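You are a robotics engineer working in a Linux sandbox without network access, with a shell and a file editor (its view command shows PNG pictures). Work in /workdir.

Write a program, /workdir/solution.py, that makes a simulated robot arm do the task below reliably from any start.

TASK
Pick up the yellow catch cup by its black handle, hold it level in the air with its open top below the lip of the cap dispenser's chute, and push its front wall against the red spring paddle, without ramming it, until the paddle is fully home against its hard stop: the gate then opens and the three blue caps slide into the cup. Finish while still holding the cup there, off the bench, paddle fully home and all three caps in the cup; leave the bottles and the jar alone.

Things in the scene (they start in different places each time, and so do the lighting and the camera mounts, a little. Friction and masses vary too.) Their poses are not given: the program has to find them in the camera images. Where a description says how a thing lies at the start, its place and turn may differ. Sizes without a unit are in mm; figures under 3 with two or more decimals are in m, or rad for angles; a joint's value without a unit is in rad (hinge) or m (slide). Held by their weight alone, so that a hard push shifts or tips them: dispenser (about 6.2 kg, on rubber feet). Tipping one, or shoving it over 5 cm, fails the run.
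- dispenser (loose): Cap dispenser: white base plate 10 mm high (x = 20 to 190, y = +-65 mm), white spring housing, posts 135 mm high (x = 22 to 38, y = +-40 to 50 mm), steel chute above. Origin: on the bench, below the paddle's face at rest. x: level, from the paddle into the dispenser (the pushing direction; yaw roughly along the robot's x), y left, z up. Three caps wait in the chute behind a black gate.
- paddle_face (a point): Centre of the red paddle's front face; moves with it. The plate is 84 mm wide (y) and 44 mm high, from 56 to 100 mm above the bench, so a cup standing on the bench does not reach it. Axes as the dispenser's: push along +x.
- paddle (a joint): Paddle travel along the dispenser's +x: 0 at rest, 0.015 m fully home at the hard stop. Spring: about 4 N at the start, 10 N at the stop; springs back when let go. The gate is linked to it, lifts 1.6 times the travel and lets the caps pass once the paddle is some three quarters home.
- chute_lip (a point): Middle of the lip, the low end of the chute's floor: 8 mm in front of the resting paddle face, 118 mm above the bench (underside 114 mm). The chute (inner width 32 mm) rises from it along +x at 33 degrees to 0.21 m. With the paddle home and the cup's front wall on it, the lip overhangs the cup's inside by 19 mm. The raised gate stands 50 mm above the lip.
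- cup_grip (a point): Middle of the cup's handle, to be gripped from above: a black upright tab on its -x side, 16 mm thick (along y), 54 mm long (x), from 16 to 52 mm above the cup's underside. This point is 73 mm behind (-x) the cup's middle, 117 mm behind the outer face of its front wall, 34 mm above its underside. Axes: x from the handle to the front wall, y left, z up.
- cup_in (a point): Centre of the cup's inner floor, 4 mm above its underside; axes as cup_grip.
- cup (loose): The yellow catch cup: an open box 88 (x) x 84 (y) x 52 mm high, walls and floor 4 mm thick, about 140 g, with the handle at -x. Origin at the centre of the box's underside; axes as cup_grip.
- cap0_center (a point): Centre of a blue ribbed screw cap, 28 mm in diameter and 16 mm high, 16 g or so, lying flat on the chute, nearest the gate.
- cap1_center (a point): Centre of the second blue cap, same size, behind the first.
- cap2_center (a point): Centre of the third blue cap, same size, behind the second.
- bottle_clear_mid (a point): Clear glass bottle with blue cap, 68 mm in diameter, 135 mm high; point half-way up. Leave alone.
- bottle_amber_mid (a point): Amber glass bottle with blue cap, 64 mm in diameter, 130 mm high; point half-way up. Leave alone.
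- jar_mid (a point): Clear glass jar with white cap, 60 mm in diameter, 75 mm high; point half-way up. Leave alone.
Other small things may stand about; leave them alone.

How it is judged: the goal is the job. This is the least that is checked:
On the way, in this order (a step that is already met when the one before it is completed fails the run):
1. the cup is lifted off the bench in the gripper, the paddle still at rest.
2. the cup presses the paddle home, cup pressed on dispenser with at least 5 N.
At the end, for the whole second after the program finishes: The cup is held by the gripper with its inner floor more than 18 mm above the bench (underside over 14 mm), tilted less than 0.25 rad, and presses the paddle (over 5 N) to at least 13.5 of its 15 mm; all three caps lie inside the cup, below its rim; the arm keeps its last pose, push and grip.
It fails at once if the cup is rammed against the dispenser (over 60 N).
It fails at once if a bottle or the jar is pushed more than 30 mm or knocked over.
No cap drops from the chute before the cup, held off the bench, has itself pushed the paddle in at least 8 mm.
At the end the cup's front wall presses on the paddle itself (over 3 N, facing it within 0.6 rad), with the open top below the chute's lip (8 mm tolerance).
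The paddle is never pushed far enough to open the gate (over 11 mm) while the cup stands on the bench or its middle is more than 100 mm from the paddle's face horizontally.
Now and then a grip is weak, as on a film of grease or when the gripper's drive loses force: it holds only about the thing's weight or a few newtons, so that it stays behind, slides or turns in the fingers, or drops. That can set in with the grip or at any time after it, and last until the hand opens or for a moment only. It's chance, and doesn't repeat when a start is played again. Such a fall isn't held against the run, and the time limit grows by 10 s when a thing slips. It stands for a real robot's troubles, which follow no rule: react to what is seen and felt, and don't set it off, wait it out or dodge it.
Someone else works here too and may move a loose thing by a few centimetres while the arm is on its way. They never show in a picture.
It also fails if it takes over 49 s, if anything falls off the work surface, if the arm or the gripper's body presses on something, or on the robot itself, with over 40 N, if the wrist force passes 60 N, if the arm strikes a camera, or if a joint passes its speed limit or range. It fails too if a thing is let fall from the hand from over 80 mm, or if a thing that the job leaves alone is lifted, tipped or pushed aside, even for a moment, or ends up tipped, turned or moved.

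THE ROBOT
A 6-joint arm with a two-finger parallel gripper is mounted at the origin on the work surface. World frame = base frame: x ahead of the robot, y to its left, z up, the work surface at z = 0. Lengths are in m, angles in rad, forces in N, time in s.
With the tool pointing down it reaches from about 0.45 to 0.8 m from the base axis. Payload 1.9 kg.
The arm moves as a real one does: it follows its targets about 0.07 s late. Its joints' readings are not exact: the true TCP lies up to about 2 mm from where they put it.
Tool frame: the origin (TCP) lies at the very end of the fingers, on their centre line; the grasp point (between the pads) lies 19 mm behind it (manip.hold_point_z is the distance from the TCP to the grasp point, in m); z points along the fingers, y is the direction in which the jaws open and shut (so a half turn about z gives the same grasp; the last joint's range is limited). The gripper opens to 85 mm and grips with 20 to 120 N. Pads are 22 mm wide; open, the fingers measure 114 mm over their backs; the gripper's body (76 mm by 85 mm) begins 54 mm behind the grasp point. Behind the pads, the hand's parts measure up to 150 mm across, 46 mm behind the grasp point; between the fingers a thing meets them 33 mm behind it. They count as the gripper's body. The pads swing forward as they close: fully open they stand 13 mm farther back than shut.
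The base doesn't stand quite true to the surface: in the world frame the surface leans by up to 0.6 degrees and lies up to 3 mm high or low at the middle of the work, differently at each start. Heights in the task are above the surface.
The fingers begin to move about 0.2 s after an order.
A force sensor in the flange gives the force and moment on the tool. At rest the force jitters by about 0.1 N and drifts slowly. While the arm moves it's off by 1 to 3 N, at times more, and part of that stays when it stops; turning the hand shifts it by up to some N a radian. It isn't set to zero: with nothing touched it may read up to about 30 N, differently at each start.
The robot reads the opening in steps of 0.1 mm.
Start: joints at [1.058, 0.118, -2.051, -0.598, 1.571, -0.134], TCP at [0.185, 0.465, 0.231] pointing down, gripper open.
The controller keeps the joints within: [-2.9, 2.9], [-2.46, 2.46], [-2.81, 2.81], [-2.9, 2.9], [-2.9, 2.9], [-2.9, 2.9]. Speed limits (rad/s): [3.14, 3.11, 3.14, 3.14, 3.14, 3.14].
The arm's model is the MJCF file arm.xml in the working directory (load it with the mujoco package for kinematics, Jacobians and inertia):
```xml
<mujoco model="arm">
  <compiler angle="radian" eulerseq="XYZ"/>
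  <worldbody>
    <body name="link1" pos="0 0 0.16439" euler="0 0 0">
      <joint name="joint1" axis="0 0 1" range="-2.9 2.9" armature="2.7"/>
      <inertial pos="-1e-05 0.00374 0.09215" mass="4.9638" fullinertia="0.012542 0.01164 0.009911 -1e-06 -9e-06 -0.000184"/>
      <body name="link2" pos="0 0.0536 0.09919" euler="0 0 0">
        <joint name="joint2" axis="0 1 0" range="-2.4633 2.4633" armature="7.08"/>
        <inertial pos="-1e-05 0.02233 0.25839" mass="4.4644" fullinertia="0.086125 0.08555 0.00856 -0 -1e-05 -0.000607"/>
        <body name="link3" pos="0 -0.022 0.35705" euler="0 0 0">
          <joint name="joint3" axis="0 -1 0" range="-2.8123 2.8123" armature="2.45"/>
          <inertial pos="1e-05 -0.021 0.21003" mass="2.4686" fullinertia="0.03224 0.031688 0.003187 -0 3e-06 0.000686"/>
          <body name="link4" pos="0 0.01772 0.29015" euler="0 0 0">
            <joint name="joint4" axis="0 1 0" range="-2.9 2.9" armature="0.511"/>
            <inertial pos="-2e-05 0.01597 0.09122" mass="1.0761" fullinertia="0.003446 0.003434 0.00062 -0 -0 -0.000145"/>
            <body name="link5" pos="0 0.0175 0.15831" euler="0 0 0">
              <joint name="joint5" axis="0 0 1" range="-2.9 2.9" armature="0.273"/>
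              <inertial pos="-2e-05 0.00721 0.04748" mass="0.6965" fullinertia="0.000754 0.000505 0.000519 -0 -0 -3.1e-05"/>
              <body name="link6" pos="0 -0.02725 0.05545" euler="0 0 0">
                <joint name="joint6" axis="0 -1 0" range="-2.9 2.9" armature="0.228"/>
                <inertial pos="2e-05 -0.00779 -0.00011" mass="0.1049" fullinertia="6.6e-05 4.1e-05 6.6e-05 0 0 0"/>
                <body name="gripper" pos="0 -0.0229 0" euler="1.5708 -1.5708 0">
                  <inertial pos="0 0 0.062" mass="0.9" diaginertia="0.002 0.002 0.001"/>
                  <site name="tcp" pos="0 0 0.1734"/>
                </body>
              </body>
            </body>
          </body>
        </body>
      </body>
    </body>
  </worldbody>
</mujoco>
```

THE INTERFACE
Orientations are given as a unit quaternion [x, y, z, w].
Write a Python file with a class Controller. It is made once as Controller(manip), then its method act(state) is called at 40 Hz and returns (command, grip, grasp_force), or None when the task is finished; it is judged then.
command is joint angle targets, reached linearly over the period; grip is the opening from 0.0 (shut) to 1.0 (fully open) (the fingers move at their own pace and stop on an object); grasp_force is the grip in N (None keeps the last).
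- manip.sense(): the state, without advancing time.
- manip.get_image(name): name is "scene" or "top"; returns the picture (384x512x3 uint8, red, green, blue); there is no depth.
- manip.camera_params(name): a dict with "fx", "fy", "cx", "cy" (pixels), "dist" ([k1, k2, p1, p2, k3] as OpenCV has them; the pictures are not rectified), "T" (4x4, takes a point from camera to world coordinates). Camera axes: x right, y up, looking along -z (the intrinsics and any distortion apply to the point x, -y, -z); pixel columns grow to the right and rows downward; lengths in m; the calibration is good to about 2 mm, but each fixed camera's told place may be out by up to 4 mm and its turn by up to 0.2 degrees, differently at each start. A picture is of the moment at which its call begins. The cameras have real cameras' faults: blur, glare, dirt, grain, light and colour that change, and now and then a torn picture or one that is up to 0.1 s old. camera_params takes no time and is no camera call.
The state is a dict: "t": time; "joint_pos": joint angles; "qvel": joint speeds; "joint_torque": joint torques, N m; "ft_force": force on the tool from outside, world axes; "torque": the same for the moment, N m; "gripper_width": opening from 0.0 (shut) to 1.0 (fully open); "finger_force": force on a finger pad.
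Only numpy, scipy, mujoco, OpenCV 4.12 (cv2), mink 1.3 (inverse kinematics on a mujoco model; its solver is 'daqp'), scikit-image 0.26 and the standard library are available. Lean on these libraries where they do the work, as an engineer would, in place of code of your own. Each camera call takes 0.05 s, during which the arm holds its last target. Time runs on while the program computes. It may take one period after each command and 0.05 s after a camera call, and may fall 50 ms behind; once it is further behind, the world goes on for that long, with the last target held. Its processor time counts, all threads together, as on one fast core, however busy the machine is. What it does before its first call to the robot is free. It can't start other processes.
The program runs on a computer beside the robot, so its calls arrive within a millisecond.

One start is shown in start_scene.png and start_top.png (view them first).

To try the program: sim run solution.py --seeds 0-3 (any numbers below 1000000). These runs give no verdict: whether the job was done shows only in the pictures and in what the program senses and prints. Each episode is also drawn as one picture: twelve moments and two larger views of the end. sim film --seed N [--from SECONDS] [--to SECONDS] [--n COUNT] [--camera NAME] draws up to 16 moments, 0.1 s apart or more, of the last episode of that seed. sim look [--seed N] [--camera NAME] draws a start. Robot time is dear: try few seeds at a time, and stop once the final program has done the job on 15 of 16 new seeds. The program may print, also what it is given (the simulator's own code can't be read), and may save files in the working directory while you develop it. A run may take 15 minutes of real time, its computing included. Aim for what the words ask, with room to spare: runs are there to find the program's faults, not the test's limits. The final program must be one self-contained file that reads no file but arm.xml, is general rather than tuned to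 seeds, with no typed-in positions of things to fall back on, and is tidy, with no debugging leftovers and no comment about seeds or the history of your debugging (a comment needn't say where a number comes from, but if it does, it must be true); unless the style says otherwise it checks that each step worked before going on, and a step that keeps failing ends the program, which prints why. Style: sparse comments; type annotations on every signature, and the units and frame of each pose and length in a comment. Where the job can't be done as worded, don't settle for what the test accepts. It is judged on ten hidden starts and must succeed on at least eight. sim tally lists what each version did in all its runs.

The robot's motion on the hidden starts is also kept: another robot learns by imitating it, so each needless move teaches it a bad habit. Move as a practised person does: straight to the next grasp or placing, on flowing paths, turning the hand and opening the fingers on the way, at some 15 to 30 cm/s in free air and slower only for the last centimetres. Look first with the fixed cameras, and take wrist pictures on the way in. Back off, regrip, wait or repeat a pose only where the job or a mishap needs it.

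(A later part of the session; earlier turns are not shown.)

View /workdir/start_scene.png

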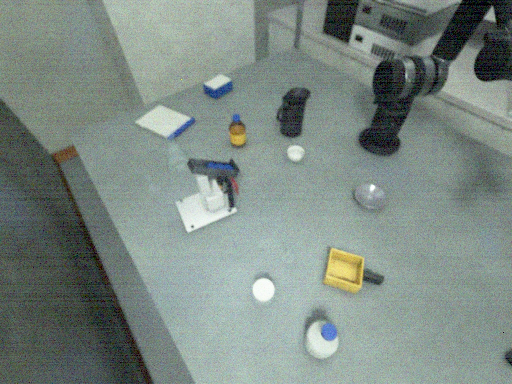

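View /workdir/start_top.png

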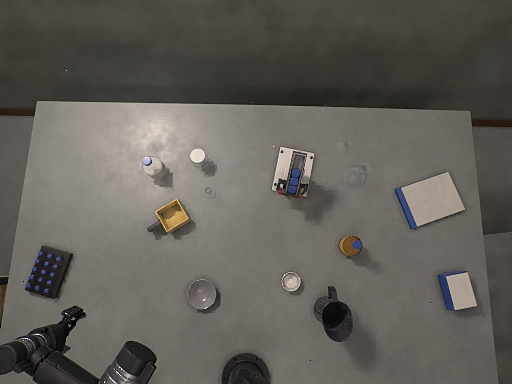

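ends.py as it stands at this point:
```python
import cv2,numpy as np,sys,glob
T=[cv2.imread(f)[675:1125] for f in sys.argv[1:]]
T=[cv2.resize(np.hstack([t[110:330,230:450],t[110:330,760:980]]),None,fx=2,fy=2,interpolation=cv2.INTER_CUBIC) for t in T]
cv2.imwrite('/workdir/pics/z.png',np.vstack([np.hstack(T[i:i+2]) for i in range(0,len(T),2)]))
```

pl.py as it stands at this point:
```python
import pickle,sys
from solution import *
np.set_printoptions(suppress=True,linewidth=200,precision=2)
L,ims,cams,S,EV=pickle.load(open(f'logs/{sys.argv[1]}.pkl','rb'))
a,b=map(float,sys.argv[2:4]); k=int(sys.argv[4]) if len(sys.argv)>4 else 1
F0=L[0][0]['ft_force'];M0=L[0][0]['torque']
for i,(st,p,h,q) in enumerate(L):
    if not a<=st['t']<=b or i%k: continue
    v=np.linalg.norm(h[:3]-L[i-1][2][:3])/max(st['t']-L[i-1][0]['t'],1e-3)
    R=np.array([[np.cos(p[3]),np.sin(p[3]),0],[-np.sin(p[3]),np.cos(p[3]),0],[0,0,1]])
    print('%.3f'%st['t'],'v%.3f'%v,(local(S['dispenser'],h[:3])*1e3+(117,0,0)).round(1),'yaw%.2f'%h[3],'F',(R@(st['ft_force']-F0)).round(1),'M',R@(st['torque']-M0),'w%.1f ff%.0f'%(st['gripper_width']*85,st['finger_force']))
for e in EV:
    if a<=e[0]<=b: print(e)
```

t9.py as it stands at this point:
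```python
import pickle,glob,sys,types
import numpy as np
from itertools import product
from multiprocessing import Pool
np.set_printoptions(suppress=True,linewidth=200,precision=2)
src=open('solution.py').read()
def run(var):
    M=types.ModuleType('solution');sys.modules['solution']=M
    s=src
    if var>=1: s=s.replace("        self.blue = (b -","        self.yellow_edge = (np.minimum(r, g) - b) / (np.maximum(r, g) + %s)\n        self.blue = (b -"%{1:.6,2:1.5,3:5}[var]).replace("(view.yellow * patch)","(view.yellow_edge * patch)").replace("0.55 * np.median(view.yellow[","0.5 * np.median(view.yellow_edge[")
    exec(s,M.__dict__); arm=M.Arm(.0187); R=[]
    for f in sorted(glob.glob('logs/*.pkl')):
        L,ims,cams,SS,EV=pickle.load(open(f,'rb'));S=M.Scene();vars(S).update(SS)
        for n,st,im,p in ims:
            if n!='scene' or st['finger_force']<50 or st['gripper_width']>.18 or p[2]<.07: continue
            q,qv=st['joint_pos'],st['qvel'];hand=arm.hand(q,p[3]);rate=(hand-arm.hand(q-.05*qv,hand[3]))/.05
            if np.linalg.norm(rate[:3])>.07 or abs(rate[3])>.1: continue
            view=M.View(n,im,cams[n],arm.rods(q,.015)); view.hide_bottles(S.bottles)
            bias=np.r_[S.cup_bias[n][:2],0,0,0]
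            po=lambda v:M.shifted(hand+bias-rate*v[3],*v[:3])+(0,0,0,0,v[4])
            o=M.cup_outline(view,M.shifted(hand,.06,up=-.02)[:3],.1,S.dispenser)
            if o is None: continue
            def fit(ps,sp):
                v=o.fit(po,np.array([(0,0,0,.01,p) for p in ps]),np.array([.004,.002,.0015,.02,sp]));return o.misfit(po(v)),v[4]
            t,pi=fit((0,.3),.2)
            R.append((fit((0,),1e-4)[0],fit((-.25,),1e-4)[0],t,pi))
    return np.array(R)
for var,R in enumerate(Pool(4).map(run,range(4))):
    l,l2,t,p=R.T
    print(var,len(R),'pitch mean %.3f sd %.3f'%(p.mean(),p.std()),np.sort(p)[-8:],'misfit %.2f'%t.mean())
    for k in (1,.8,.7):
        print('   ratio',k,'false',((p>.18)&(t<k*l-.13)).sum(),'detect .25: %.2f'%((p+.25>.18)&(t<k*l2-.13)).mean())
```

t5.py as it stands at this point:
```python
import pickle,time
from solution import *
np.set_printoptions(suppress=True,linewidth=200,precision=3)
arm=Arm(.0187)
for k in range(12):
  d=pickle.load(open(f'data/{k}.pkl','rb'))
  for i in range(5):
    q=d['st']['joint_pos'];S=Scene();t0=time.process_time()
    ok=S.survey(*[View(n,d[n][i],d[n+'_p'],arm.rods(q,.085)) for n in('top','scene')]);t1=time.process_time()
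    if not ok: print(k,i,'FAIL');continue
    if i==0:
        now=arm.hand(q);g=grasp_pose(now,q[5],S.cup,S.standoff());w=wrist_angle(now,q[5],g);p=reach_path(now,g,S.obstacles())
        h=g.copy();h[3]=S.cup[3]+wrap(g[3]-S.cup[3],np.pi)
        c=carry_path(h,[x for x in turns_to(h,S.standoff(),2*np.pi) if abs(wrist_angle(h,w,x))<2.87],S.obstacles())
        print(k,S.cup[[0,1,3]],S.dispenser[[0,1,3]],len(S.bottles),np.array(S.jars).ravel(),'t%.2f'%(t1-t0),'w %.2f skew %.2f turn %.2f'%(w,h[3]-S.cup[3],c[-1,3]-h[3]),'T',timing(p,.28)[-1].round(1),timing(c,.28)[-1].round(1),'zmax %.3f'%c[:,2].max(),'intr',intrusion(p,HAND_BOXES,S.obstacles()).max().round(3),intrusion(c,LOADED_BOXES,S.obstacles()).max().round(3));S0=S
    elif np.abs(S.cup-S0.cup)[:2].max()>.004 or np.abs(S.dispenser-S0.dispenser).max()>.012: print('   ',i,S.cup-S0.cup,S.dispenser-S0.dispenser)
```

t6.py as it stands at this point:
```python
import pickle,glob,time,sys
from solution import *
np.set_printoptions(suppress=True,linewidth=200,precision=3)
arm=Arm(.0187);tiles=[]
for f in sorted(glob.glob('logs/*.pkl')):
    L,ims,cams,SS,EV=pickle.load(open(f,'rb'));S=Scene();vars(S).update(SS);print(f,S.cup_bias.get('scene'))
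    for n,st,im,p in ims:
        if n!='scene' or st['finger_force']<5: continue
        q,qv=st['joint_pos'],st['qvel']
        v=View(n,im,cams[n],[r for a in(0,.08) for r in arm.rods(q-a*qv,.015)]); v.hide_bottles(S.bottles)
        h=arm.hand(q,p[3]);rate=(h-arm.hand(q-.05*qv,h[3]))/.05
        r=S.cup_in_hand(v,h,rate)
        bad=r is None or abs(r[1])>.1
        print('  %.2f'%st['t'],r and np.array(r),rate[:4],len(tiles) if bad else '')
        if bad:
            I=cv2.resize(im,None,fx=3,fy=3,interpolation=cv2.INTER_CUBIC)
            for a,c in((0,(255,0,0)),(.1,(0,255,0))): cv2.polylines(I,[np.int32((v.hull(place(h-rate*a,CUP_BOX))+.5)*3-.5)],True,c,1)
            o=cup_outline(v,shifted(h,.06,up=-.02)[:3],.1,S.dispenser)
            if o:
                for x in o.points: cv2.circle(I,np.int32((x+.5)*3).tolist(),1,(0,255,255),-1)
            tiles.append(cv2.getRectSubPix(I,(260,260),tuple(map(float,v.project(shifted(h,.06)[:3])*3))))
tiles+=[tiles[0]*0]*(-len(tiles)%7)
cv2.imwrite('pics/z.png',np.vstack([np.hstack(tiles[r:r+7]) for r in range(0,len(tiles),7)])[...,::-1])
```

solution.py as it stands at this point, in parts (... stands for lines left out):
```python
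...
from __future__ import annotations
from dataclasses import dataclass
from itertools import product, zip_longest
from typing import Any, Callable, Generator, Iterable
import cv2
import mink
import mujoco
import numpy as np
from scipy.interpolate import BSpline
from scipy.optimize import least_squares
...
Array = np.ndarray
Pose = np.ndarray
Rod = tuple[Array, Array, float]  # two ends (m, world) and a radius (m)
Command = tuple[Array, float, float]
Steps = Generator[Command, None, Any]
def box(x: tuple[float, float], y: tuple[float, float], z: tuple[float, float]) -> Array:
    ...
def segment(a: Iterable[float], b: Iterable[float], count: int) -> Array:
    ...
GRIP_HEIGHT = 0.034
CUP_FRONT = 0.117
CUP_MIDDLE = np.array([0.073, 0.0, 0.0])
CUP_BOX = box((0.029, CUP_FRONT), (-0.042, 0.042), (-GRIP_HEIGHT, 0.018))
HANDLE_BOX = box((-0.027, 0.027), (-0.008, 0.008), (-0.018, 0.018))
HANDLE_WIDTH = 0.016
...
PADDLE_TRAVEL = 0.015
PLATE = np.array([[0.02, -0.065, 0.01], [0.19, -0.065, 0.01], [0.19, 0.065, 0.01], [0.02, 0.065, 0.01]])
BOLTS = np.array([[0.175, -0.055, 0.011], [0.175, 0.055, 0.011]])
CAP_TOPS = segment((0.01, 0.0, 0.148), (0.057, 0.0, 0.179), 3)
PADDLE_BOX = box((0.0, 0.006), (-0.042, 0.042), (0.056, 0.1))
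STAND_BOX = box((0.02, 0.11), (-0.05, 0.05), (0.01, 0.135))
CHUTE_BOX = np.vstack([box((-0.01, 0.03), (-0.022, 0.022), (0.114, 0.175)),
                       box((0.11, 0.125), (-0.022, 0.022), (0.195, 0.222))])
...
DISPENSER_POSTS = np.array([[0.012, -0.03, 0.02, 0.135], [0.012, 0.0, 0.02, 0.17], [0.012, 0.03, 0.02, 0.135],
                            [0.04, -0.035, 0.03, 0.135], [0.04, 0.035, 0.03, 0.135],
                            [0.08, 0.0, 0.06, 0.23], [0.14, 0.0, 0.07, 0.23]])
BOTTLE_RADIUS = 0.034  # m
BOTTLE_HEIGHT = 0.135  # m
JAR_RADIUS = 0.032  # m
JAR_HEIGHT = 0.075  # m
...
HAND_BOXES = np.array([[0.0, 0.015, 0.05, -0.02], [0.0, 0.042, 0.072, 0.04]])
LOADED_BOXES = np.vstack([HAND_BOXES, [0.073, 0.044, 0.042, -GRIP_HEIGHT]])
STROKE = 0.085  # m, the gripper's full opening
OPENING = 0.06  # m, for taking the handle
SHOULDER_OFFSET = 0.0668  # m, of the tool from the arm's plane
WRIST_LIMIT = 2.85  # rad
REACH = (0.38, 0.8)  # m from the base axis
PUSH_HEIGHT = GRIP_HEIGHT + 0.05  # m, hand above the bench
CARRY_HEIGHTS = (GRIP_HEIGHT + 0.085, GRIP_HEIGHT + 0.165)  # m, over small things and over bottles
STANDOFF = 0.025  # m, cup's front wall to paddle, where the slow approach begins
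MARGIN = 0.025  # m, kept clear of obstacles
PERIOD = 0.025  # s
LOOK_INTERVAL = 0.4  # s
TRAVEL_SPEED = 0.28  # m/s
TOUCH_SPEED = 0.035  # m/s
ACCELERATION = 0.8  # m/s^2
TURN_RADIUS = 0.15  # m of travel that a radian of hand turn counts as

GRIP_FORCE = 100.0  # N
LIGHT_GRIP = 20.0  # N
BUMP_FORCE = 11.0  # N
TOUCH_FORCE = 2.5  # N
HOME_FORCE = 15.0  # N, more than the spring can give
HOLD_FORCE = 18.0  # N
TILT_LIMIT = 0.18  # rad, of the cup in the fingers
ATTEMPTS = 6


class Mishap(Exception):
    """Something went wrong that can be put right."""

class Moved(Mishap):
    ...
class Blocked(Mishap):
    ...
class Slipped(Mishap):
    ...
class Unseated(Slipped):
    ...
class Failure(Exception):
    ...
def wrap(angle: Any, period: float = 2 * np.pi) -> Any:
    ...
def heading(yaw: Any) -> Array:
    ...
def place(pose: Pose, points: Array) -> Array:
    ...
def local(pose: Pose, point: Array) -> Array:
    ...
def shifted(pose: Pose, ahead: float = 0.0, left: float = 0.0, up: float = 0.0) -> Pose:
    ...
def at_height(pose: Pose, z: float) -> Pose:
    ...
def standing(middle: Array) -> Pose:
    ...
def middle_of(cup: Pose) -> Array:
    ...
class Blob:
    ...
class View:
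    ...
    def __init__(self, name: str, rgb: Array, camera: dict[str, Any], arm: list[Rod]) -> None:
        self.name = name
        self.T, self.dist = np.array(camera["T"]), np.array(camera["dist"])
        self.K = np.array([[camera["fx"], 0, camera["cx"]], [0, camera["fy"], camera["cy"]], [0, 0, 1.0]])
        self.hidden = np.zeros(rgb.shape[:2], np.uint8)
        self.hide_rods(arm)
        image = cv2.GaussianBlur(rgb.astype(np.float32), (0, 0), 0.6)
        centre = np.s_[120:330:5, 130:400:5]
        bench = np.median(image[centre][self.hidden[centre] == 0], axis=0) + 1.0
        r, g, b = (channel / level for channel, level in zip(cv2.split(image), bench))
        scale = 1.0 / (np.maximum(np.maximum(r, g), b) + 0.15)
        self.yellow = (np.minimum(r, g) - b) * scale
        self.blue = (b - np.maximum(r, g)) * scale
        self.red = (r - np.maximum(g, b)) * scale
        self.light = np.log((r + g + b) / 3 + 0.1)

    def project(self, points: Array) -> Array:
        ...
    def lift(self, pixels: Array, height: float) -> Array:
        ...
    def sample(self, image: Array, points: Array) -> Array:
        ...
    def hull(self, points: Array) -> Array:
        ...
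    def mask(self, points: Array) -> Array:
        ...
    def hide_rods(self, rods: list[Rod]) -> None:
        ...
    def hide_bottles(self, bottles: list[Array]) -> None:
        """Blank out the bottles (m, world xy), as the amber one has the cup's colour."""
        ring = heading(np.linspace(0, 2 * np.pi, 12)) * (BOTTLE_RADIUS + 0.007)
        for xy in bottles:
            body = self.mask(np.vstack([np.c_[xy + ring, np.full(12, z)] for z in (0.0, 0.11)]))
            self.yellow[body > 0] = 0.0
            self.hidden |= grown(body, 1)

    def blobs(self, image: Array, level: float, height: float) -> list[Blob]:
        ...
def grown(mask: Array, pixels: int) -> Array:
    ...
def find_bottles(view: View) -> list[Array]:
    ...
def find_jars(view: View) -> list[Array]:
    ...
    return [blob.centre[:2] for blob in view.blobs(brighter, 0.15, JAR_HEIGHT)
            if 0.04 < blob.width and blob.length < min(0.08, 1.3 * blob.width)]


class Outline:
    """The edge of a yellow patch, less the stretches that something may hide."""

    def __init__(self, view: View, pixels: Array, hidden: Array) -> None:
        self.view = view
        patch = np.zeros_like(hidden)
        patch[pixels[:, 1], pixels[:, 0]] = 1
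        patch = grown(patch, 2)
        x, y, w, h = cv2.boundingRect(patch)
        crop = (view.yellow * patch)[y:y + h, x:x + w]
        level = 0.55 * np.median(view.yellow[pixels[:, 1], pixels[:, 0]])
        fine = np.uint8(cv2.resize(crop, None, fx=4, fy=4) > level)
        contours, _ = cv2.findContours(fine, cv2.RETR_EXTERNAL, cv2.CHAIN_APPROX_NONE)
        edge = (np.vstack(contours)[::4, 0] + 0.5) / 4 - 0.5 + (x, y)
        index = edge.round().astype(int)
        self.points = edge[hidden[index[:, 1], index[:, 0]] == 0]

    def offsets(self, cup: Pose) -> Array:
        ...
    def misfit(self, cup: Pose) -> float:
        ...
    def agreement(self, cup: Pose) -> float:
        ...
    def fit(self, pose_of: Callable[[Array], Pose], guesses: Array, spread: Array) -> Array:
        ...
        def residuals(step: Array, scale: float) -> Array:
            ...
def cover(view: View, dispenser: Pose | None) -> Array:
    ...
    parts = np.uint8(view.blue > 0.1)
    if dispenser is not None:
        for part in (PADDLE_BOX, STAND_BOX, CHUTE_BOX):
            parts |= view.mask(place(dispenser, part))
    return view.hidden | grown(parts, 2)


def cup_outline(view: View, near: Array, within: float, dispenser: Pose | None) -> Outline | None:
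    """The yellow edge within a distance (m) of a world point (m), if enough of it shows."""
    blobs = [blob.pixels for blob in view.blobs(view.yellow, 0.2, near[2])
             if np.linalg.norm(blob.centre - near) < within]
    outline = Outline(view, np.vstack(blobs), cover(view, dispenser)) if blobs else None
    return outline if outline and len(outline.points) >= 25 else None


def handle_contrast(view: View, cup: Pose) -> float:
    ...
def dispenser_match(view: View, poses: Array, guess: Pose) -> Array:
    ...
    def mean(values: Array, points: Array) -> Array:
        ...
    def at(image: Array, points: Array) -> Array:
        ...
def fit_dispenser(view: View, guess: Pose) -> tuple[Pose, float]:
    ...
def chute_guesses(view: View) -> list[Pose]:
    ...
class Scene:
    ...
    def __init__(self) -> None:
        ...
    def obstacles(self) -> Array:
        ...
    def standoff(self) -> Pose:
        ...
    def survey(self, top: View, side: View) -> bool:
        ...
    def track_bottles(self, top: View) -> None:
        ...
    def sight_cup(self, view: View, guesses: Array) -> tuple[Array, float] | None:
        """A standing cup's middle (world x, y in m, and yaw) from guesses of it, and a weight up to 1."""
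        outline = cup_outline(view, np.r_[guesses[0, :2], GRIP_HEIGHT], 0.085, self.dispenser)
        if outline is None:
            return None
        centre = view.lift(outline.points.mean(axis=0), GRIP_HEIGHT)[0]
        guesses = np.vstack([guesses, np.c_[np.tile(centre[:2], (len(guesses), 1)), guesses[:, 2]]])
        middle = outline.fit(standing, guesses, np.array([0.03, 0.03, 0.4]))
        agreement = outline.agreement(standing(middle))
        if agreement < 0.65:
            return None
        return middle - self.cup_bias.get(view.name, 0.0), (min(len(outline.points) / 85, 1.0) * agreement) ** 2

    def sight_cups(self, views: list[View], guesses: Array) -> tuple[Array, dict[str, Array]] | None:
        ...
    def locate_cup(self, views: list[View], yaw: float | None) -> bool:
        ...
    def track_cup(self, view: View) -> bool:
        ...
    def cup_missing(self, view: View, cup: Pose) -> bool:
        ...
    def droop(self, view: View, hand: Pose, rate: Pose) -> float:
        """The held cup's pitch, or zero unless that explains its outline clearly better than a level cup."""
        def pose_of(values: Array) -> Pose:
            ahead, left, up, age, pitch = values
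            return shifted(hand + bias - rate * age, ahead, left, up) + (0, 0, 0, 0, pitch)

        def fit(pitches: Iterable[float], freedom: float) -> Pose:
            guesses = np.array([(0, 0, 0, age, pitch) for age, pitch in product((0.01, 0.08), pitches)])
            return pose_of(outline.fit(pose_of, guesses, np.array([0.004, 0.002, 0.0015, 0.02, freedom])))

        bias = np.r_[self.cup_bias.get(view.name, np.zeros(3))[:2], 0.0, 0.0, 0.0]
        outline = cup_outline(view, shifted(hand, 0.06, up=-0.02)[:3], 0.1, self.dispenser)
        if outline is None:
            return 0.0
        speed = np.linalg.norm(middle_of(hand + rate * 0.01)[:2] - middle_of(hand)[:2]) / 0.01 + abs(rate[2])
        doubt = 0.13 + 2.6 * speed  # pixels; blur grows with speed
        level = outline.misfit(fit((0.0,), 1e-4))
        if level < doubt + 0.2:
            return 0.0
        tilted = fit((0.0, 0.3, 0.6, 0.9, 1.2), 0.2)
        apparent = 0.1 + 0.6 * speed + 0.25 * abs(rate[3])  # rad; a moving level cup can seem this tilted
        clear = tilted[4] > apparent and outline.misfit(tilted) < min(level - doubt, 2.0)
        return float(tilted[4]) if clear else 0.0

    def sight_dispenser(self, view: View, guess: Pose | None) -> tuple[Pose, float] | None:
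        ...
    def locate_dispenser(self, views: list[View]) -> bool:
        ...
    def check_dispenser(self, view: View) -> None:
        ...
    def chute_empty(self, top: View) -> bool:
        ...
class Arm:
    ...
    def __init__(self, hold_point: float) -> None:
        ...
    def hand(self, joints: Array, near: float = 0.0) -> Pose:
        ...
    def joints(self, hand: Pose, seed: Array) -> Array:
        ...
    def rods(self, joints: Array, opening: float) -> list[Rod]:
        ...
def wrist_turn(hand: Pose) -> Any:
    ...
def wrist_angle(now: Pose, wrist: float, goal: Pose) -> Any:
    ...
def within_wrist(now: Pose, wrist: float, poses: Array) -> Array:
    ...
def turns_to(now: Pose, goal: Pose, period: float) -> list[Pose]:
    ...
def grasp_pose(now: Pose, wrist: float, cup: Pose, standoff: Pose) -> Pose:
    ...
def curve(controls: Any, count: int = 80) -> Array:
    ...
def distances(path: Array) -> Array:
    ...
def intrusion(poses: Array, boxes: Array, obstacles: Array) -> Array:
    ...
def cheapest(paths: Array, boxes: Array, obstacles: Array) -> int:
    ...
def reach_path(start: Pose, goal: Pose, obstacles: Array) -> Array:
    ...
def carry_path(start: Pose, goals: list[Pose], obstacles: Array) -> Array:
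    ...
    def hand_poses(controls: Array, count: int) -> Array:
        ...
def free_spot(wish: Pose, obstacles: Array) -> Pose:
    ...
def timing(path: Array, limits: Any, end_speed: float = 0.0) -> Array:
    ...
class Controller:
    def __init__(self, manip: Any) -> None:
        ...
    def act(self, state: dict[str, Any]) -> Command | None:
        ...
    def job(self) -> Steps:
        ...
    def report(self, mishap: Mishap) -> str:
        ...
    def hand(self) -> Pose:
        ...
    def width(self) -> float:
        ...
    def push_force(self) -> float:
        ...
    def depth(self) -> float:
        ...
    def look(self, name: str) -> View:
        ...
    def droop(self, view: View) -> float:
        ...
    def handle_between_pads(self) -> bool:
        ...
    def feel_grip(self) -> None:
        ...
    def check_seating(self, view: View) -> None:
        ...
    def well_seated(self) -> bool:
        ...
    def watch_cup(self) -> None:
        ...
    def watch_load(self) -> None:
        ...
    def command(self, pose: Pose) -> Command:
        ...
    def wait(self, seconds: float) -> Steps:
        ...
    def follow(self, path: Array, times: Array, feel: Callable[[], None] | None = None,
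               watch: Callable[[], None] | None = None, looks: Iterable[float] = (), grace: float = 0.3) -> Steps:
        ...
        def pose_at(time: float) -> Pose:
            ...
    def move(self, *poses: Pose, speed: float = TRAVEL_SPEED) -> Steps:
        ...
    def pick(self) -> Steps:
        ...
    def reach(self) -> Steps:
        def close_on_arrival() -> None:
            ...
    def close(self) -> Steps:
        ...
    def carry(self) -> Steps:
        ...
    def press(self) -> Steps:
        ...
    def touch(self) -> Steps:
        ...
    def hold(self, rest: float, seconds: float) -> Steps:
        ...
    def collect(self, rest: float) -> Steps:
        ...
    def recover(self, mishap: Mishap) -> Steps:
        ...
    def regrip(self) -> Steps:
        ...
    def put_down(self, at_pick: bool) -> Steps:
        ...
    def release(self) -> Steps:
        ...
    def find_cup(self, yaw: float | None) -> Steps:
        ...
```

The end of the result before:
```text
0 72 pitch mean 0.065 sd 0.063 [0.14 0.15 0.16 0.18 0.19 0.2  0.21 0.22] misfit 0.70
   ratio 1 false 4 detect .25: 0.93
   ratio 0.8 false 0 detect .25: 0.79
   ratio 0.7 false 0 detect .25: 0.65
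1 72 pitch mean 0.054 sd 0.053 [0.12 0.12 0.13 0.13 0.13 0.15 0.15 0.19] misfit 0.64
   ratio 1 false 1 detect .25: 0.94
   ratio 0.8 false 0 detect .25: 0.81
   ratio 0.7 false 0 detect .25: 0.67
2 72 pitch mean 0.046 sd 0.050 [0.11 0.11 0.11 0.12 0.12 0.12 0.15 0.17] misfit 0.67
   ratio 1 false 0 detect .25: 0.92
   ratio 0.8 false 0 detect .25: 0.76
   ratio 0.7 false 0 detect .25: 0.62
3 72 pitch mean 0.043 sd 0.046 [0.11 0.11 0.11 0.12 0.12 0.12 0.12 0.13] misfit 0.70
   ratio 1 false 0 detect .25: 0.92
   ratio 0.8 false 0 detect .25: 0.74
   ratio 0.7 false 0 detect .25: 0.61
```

```bash
cd /workdir; cat > e6.py <<'E'
exec(open('ed.py').read())
rep("        self.blue = (b -","        self.yellow_edge = (np.minimum(r, g) - b) / (np.maximum(r, g) + 1.5)  # shadows pull its edges less\n        self.blue = (b -")
rep("(view.yellow * patch)","(view.yellow_edge * patch)")
rep("0.55 * np.median(view.yellow[","0.5 * np.median(view.yellow_edge[")
rep("self.yellow[body > 0] = 0.0","self.yellow[body > 0] = self.yellow_edge[body > 0] = 0.0")
rep("TILT_LIMIT = 0.18","TILT_LIMIT = 0.2")
open('solution.py','w').write(s)
E
python e6.py; python t5.py | cut -c1-70
cat > t10.py <<'E'
import pickle,glob
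from solution import *
arm=Arm(.0187)
D=[[(n,d[n][0],d[n+'_p']) for n in('top','scene')] for d in (pickle.load(open(f'data/{k}.pkl','rb')) for k in range(12))]
for f in glob.glob('logs/*.pkl'):
    L,ims,cams,SS,EV=pickle.load(open(f,'rb')); D.append([(i[0],i[2],cams[i[0]]) for i in ims[:2]])
for d in D:
    S=Scene();V=[View(*a,[]) for a in d];ok=S.survey(*V)
    print(ok,[(lambda r:r and round(r[1],2))(S.sight_cup(v,middle_of(S.cup)[None])) for v in V],np.round(S.cup_bias['top'],3))
E
python t10.py
```

```text
0 [0.53  0.316 6.038] [ 0.598 -0.209 -0.076] 2 [ 0.326 -0.147  0.463 -
1 [0.492 0.041 0.452] [ 0.625 -0.061 -0.249] 2 [ 0.323 -0.139  0.486 -
2 [0.597 0.089 1.848] [ 0.647 -0.148  0.319] 2 [0.688 0.307] t0.12 w -
3 [0.522 0.23  0.399] [ 0.621 -0.097 -0.366] 2 [ 0.324 -0.149  0.714  
4 [0.57  0.096 1.765] [ 0.643 -0.174 -0.639] 2 [ 0.704  0.307  0.329 -
5 [0.5   0.093 1.167] [ 0.644  0.004 -0.3  ] 2 [ 0.473 -0.38   0.323 -
6 [0.672 0.233 4.672] [ 0.574 -0.086 -0.096] 2 [ 0.657  0.326  0.332 -
7 [0.512 0.115 3.022] [ 0.641 -0.003  0.004] 2 [0.756 0.198] t0.10 w -
8 [0.392 0.273 1.547] [0.622 0.012 0.058] 2 [ 0.435 -0.397  0.33  -0.1
9 [0.436 0.202 5.398] [ 0.587 -0.138  0.206] 2 [ 0.327 -0.146  0.479 -
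10 [0.413 0.289 5.077] [ 0.506 -0.17  -0.606] 2 [0.643 0.302] t0.11 w 
11 [0.581 0.245 1.595] [ 0.632 -0.235 -0.425] 2 [ 0.44  -0.399  0.33  
True [0.8, 0.9] [0.009 0.004 0.028]
True [1.0, 1.0] [-0.     0.004  0.008]
True [1.0, 1.0] [ 0.001 -0.001 -0.004]
True [0.98, 1.0] [0.005 0.001 0.001]
True [1.0, 1.0] [ 0.003  0.002 -0.004]
True [1.0, 0.69] [0.001 0.001 0.007]
True [1.0, 0.65] [0.001 0.002 0.01 ]
True [1.0, 0.78] [0.002 0.001 0.001]
True [0.91, 0.95] [-0.     0.     0.001]
True [0.86, 0.74] [ 0.005  0.001 -0.004]
True [1.0, 1.0] [-0.001  0.    -0.005]
True [0.86, 0.98] [0.002 0.001 0.013]
True [0.91, 0.95] [-0.     0.     0.002]
True [1.0, 1.0] [-0.     0.001 -0.006]
True [1.0, 0.95] [-0.     0.002 -0.007]
True [1.0, 1.0] [ 0.001 -0.001 -0.004]
True [0.86, 0.74] [ 0.005  0.001 -0.003]
True [1.0, 0.78] [0.002 0.001 0.001]
True [1.0, 0.59] [0.001 0.001 0.006]
True [1.0, 1.0] [ 0.002  0.002 -0.003]
True [0.98, 1.0] [0.005 0.001 0.001]
True [1.0, 0.76] [ 0.     0.001 -0.003]
True [1.0, 1.0] [ 0.002  0.002 -0.003]
True [1.0, 0.6] [ 0.001  0.001 -0.002]
True [0.89, 0.73] [ 0.    -0.001 -0.007]
True [1.0, 0.85] [0.005 0.002 0.01 ]
```

```bash
cd /workdir; cat > e7.py <<'E'
exec(open('ed.py').read())
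rep("def __init__(self, view: View, pixels: Array, hidden: Array) -> None:","def __init__(self, view: View, yellow: Array, pixels: Array, hidden: Array) -> None:")
rep("(view.yellow_edge * patch)","(yellow * patch)")
rep("0.5 * np.median(view.yellow_edge[","0.53 * np.median(yellow[")
rep("def cup_outline(view: View, near","def cup_outline(view: View, yellow: Array, near")
rep('"""The yellow edge within a distance','"""The edge in a yellow map within a distance')
rep("Outline(view, np.vstack(blobs)","Outline(view, yellow, np.vstack(blobs)")
rep("cup_outline(view, np.r_[","cup_outline(view, view.yellow, np.r_[")
rep("cup_outline(view, shifted(","cup_outline(view, view.yellow_edge, shifted(")
open('solution.py','w').write(s)
E
python e7.py; awk 'length>120' solution.py; python t10.py | cut -c1-18 | paste - - - - -;  sim run solution.py --seeds 300-307 2>&1 | cut -c1-200
```

```text
True [0.82, 0.95] 	True [1.0, 1.0] [-	True [1.0, 1.0] [ 	True [0.96, 1.0] [	True [1.0, 1.0] [ 
True [1.0, 0.92] [	True [1.0, 0.72] [	True [0.82, 0.8] [	True [0.96, 0.88] 	True [0.91, 0.74] 
True [0.98, 1.0] [	True [0.84, 0.92] 	True [0.96, 0.88] 	True [1.0, 1.0] [-	True [1.0, 0.96] [
True [1.0, 1.0] [ 	True [0.91, 0.72] 	True [0.82, 0.8] [	True [1.0, 0.81] [	True [1.0, 1.0] [ 
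True [0.96, 1.0] [	True [1.0, 0.81] [	True [1.0, 1.0] [ 	True [1.0, 0.65] [	True [0.91, 0.76] 
True [1.0, 0.98] [				
seed 300: ran (9.47 s, 0.09 s of it while the program computed)
  peaks (forces smoothed over 0.04 s; joint_speed as a share of its limit): {'wrist_N': 22.23, 'joint_speed': 0.61}; upsets: ['cup was moved 15 mm at 2.2 s']
  printed:
    At 2.2 s: the cup has moved
    Done at 8.2 s: paddle home, chute empty, caps in the cup
seed 301: ran (9.81 s, 0.08 s of it while the program computed)
  peaks (forces smoothed over 0.04 s; joint_speed as a share of its limit): {'wrist_N': 22.17, 'joint_speed': 0.43}; upsets: ['cup was moved 23 mm at 1.0 s']
  printed:
    At 1.2 s: the cup has moved
    Done at 8.5 s: paddle home, chute empty, caps in the cup
seed 302: ran (8.96 s, 0.08 s of it while the program computed)
  peaks (forces smoothed over 0.04 s; joint_speed as a share of its limit): {'wrist_N': 21.07, 'joint_speed': 0.63}; upsets: ['cup was moved 35 mm at 0.9 s']
  printed:
    At 1.1 s: the cup has moved
    Done at 7.7 s: paddle home, chute empty, caps in the cup
seed 303: ran (15.42 s, 0.09 s of it while the program computed)
  peaks (forces smoothed over 0.04 s; joint_speed as a share of its limit): {'wrist_N': 21.32, 'joint_speed': 0.68}
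  printed:
    At 8.4 s: the push on the paddle has faded
    Done at 14.1 s: paddle home, chute empty, caps in the cup
seed 304: ran (9.03 s, 0.08 s of it while the program computed)
  peaks (forces smoothed over 0.04 s; joint_speed as a share of its limit): {'wrist_N': 19.85, 'joint_speed': 0.72}
  printed:
    Done at 7.7 s: paddle home, chute empty, caps in the cup
seed 305: ran (10.3 s, 0.07 s of it while the program computed)
  peaks (forces smoothed over 0.04 s; joint_speed as a share of its limit): {'wrist_N': 18.94, 'joint_speed': 0.65}; upsets: ['cup was moved 32 mm at 1.7 s']
  printed:
    At 2.2 s: the cup has moved
    Done at 9.0 s: paddle home, chute empty, caps in the cup
seed 306: ran (9.46 s, 0.08 s of it while the program computed)
  peaks (forces smoothed over 0.04 s; joint_speed as a share of its limit): {'wrist_N': 20.67, 'joint_speed': 0.59}; upsets: ['cup was moved 31 mm at 1.4 s']
  printed:
    At 1.8 s: the cup has moved
    Done at 8.2 s: paddle home, chute empty, caps in the cup
seed 307: ran (8.97 s, 0.07 s of it while the program computed)
  peaks (forces smoothed over 0.04 s; joint_speed as a share of its limit): {'wrist_N': 20.22, 'joint_speed': 0.29}
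  printed:
    Done at 7.7 s: paddle home, chute empty, caps in the cup
seed 300 drawn, picture: /workdir/pics/film_68_300.png
seed 301 drawn, picture: /workdir/pics/film_68_301.png
seed 302 drawn, picture: /workdir/pics/film_68_302.png
seed 303 drawn, picture: /workdir/pics/film_68_303.png
seed 304 drawn, picture: /workdir/pics/film_68_304.png
seed 305 drawn, picture: /workdir/pics/film_68_305.png
seed 306 drawn, picture: /workdir/pics/film_68_306.png
seed 307 drawn, picture: /workdir/pics/film_68_307.png
8 run
```

```bash
cd /workdir; sim film --seed 303 --from 7.5 --to 9.0 --n 16; python ends.py pics/film_68_30?.png; python - <<'E'
import cv2,numpy as np,glob
I=cv2.imread(glob.glob('pics/part_*_303.png')[0])
T=[cv2.resize(I[r*225+65:r*225+145,c*300+100:c*300+180],None,fx=5,fy=5,interpolation=cv2.INTER_CUBIC) for r in range(4) for c in range(4)]
cv2.imwrite('pics/c.png',np.vstack([np.hstack(T[i:i+4]) for i in (0,4,8,12)]))
E
```

View /workdir/pics/c.png

View /workdir/pics/z.png

```text
picture: /workdir/pics/part_8_303.png
```

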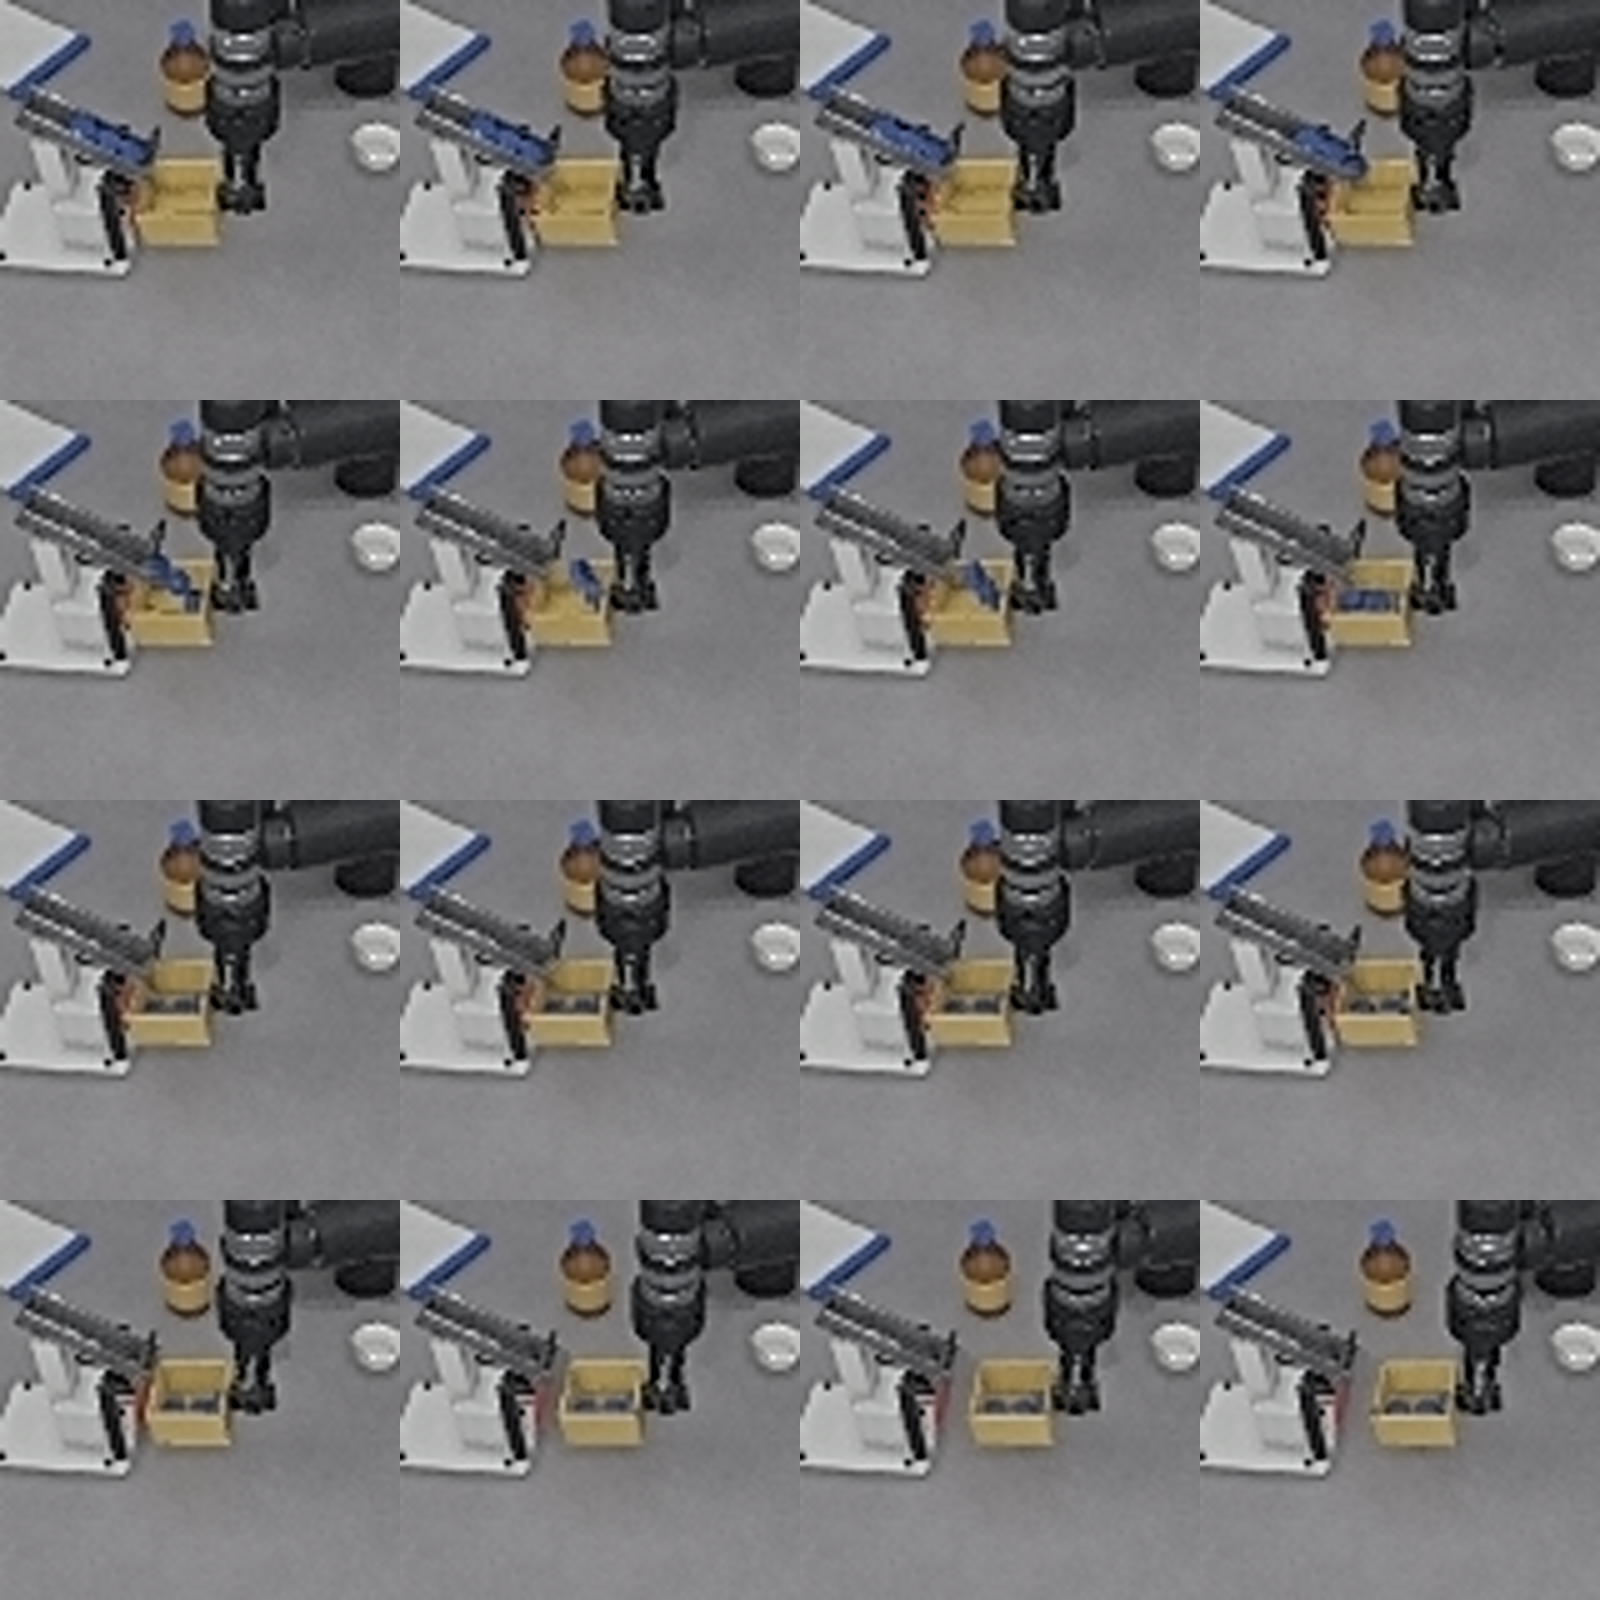

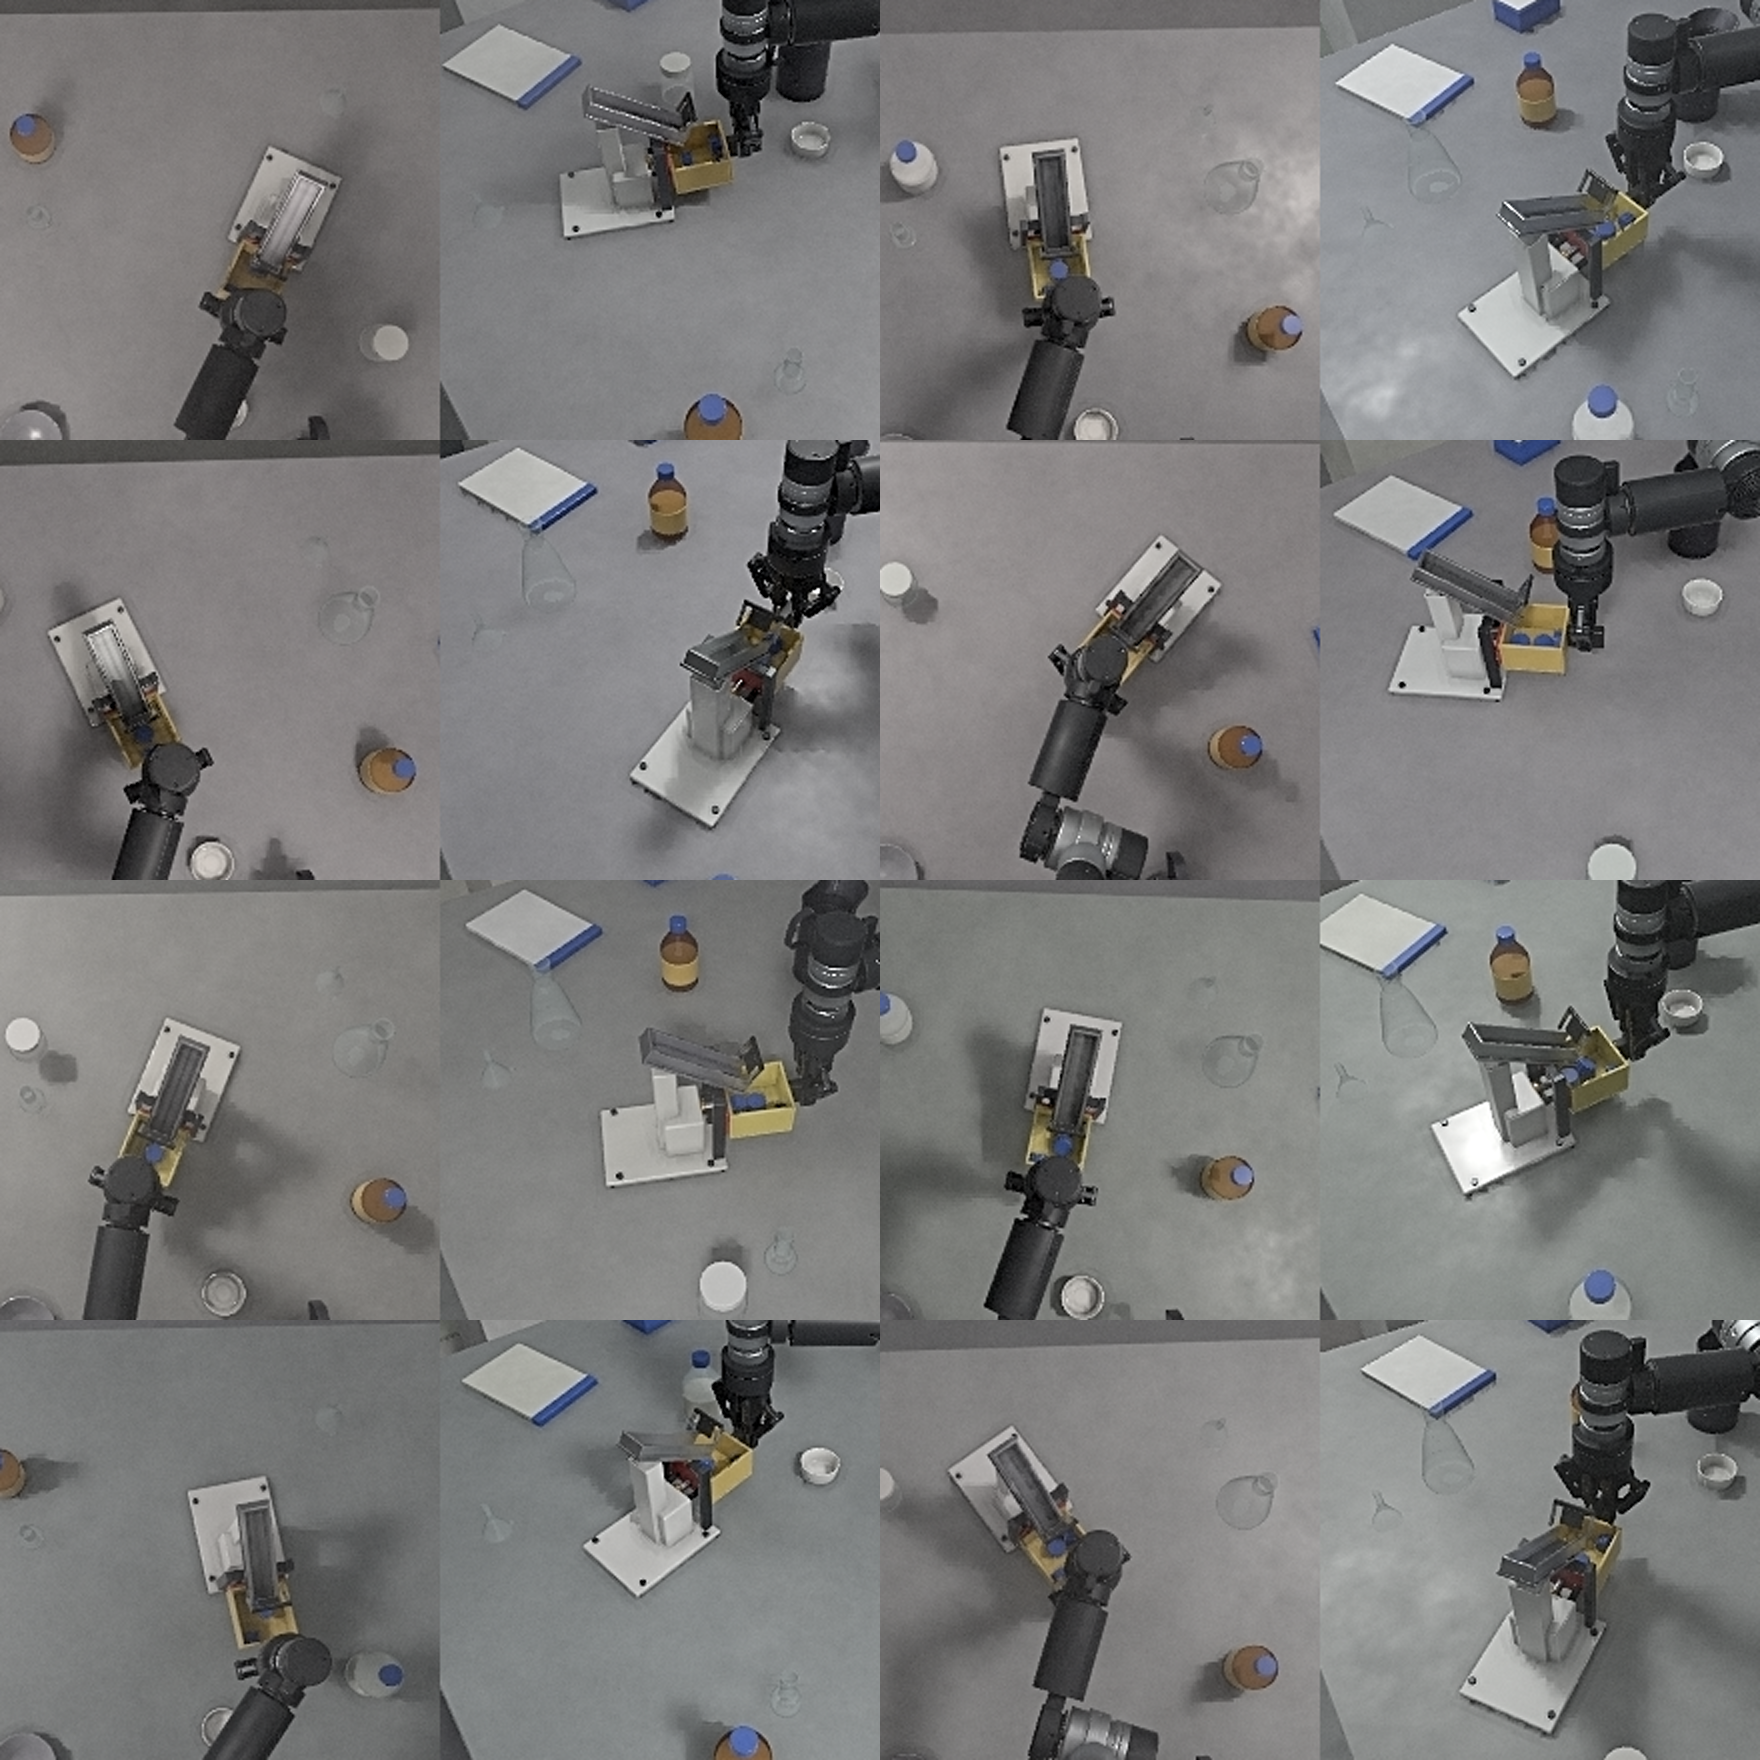

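```bash
cd /workdir; cat solution.py dbg.py > dev.py; sim run dev.py --seeds 303 | cut -c1-200; python pl.py $(ls -t logs | head -1 | sed s/.pkl//) 7.7 8.7 | cut -c1-130
```

```text
seed 303: ran (9.86 s, 0.08 s of it while the program computed)
  peaks (forces smoothed over 0.04 s; joint_speed as a share of its limit): {'wrist_N': 17.29, 'joint_speed': 0.68}
  printed:
    tag 0.66_0.23_0.63 cup [0.658 0.228 3.17 ] disp [ 0.628 -0.208 -0.725] bottles 2 jars 3
    Done at 8.6 s: paddle home, chute empty, caps in the cup
    [('stop', 8.06, 'depth 15.6'), ('F 17.0', 'r 0.572')] droops [] ffmin 97.01678037643433 qmax [2.18 1.19 2.79]
seed 303 drawn, picture: /workdir/pics/film_69_303.png
1 run
7.708 v0.024 [11.1  0.1 83.1] yaw5.56 F [-13.2   2.1   1.6] M [0.02 1.5  0.73] w14.7 ff97
7.733 v0.024 [11.7  0.1 83.1] yaw5.56 F [-13.7   2.6   1.1] M [0.03 1.59 0.77] w14.7 ff97
7.758 v0.023 [12.3  0.1 83.1] yaw5.56 F [-14.1   3.    1.8] M [0.02 1.6  0.76] w14.7 ff97
7.783 v0.023 [12.9  0.1 83.1] yaw5.56 F [-14.2   3.    2. ] M [0.01 1.62 0.77] w14.7 ff97
7.808 v0.023 [13.5  0.1 83. ] yaw5.56 F [-14.    2.8   1.6] M [0.   1.64 0.75] w14.7 ff97
7.833 v0.021 [14.   0.1 83. ] yaw5.56 F [-13.7   3.3   1.4] M [0.02 1.71 0.79] w14.7 ff97
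7.858 v0.017 [14.4  0.1 83. ] yaw5.56 F [-13.9   2.8   1.2] M [0.   1.71 0.78] w14.7 ff97
7.883 v0.012 [14.7  0.1 82.9] yaw5.56 F [-14.6   2.5  -1.3] M [-0.07  2.02  0.8 ] w14.7 ff97
7.908 v0.009 [14.8  0.1 82.7] yaw5.56 F [-15.4   2.2   0.1] M [0.02 2.15 0.83] w14.7 ff97
7.933 v0.008 [14.9  0.1 82.5] yaw5.56 F [-14.6   3.3  -0.1] M [0.09 1.83 0.85] w14.7 ff98
7.958 v0.008 [15.1  0.1 82.4] yaw5.56 F [-14.7   3.    0.6] M [0.03 1.83 0.8 ] w14.7 ff98
7.983 v0.010 [15.3  0.1 82.5] yaw5.56 F [-14.6   2.4   0.4] M [-0.01  1.87  0.79] w14.7 ff98
8.008 v0.008 [15.5  0.1 82.5] yaw5.56 F [-19.    1.5   2.2] M [-0.17  2.65  0.86] w14.7 ff98
8.033 v0.005 [15.6  0.1 82.3] yaw5.56 F [-21.2   0.6   3.4] M [-0.26  2.93  0.84] w14.7 ff98
8.058 v0.006 [15.6  0.1 82.2] yaw5.56 F [-19.5   2.    2.2] M [-0.1   2.68  0.89] w14.7 ff98
8.083 v0.007 [15.6  0.1 82. ] yaw5.56 F [-14.3   3.4  -4.5] M [0.01 2.37 0.86] w14.7 ff97
8.108 v0.009 [15.7  0.  81.8] yaw5.56 F [-17.    2.4  -1.1] M [-0.04  2.55  0.9 ] w14.7 ff98
8.133 v0.008 [15.7 -0.  81.6] yaw5.56 F [-19.4   2.    0.1] M [-0.1   2.8   0.91] w14.7 ff98
8.158 v0.004 [15.7 -0.  81.5] yaw5.56 F [-20.7   1.5   1.3] M [-0.17  2.97  0.9 ] w14.7 ff98
8.183 v0.002 [15.7 -0.  81.4] yaw5.56 F [-21.3   1.6   1.6] M [-0.18  3.02  0.91] w14.7 ff98
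8.208 v0.001 [15.7 -0.  81.4] yaw5.56 F [-21.3   1.3   1.9] M [-0.18  3.01  0.9 ] w14.7 ff98
8.233 v0.000 [15.7 -0.  81.4] yaw5.56 F [-21.4   1.4   1.8] M [-0.19  3.02  0.89] w14.7 ff98
8.258 v0.000 [15.7 -0.  81.4] yaw5.56 F [-21.2   1.3   2.1] M [-0.18  3.01  0.9 ] w14.7 ff98
8.283 v0.000 [15.7 -0.  81.4] yaw5.56 F [-21.3   1.5   1.9] M [-0.18  3.    0.89] w14.7 ff98
8.308 v0.000 [15.7 -0.  81.4] yaw5.56 F [-21.3   1.4   1.7] M [-0.18  2.99  0.9 ] w14.7 ff98
8.433 v0.000 [15.7 -0.  81.4] yaw5.56 F [-21.2   1.5   1.9] M [-0.17  2.98  0.9 ] w14.7 ff98
8.458 v0.000 [15.7 -0.  81.4] yaw5.56 F [-21.2   1.4   1.7] M [-0.17  2.98  0.89] w14.7 ff98
8.483 v0.000 [15.7 -0.  81.4] yaw5.56 F [-21.1   1.5   1.7] M [-0.16  2.97  0.9 ] w14.7 ff98
8.508 v0.000 [15.7 -0.  81.4] yaw5.56 F [-21.1   1.5   1.9] M [-0.17  2.96  0.9 ] w14.7 ff98
8.533 v0.000 [15.7 -0.  81.4] yaw5.56 F [-21.    1.6   2. ] M [-0.17  2.95  0.89] w14.7 ff98
8.558 v0.000 [15.7 -0.  81.4] yaw5.56 F [-21.1   1.4   2. ] M [-0.17  2.95  0.9 ] w14.7 ff98
(8.36, 'droop', 0.0, 0.016)
```

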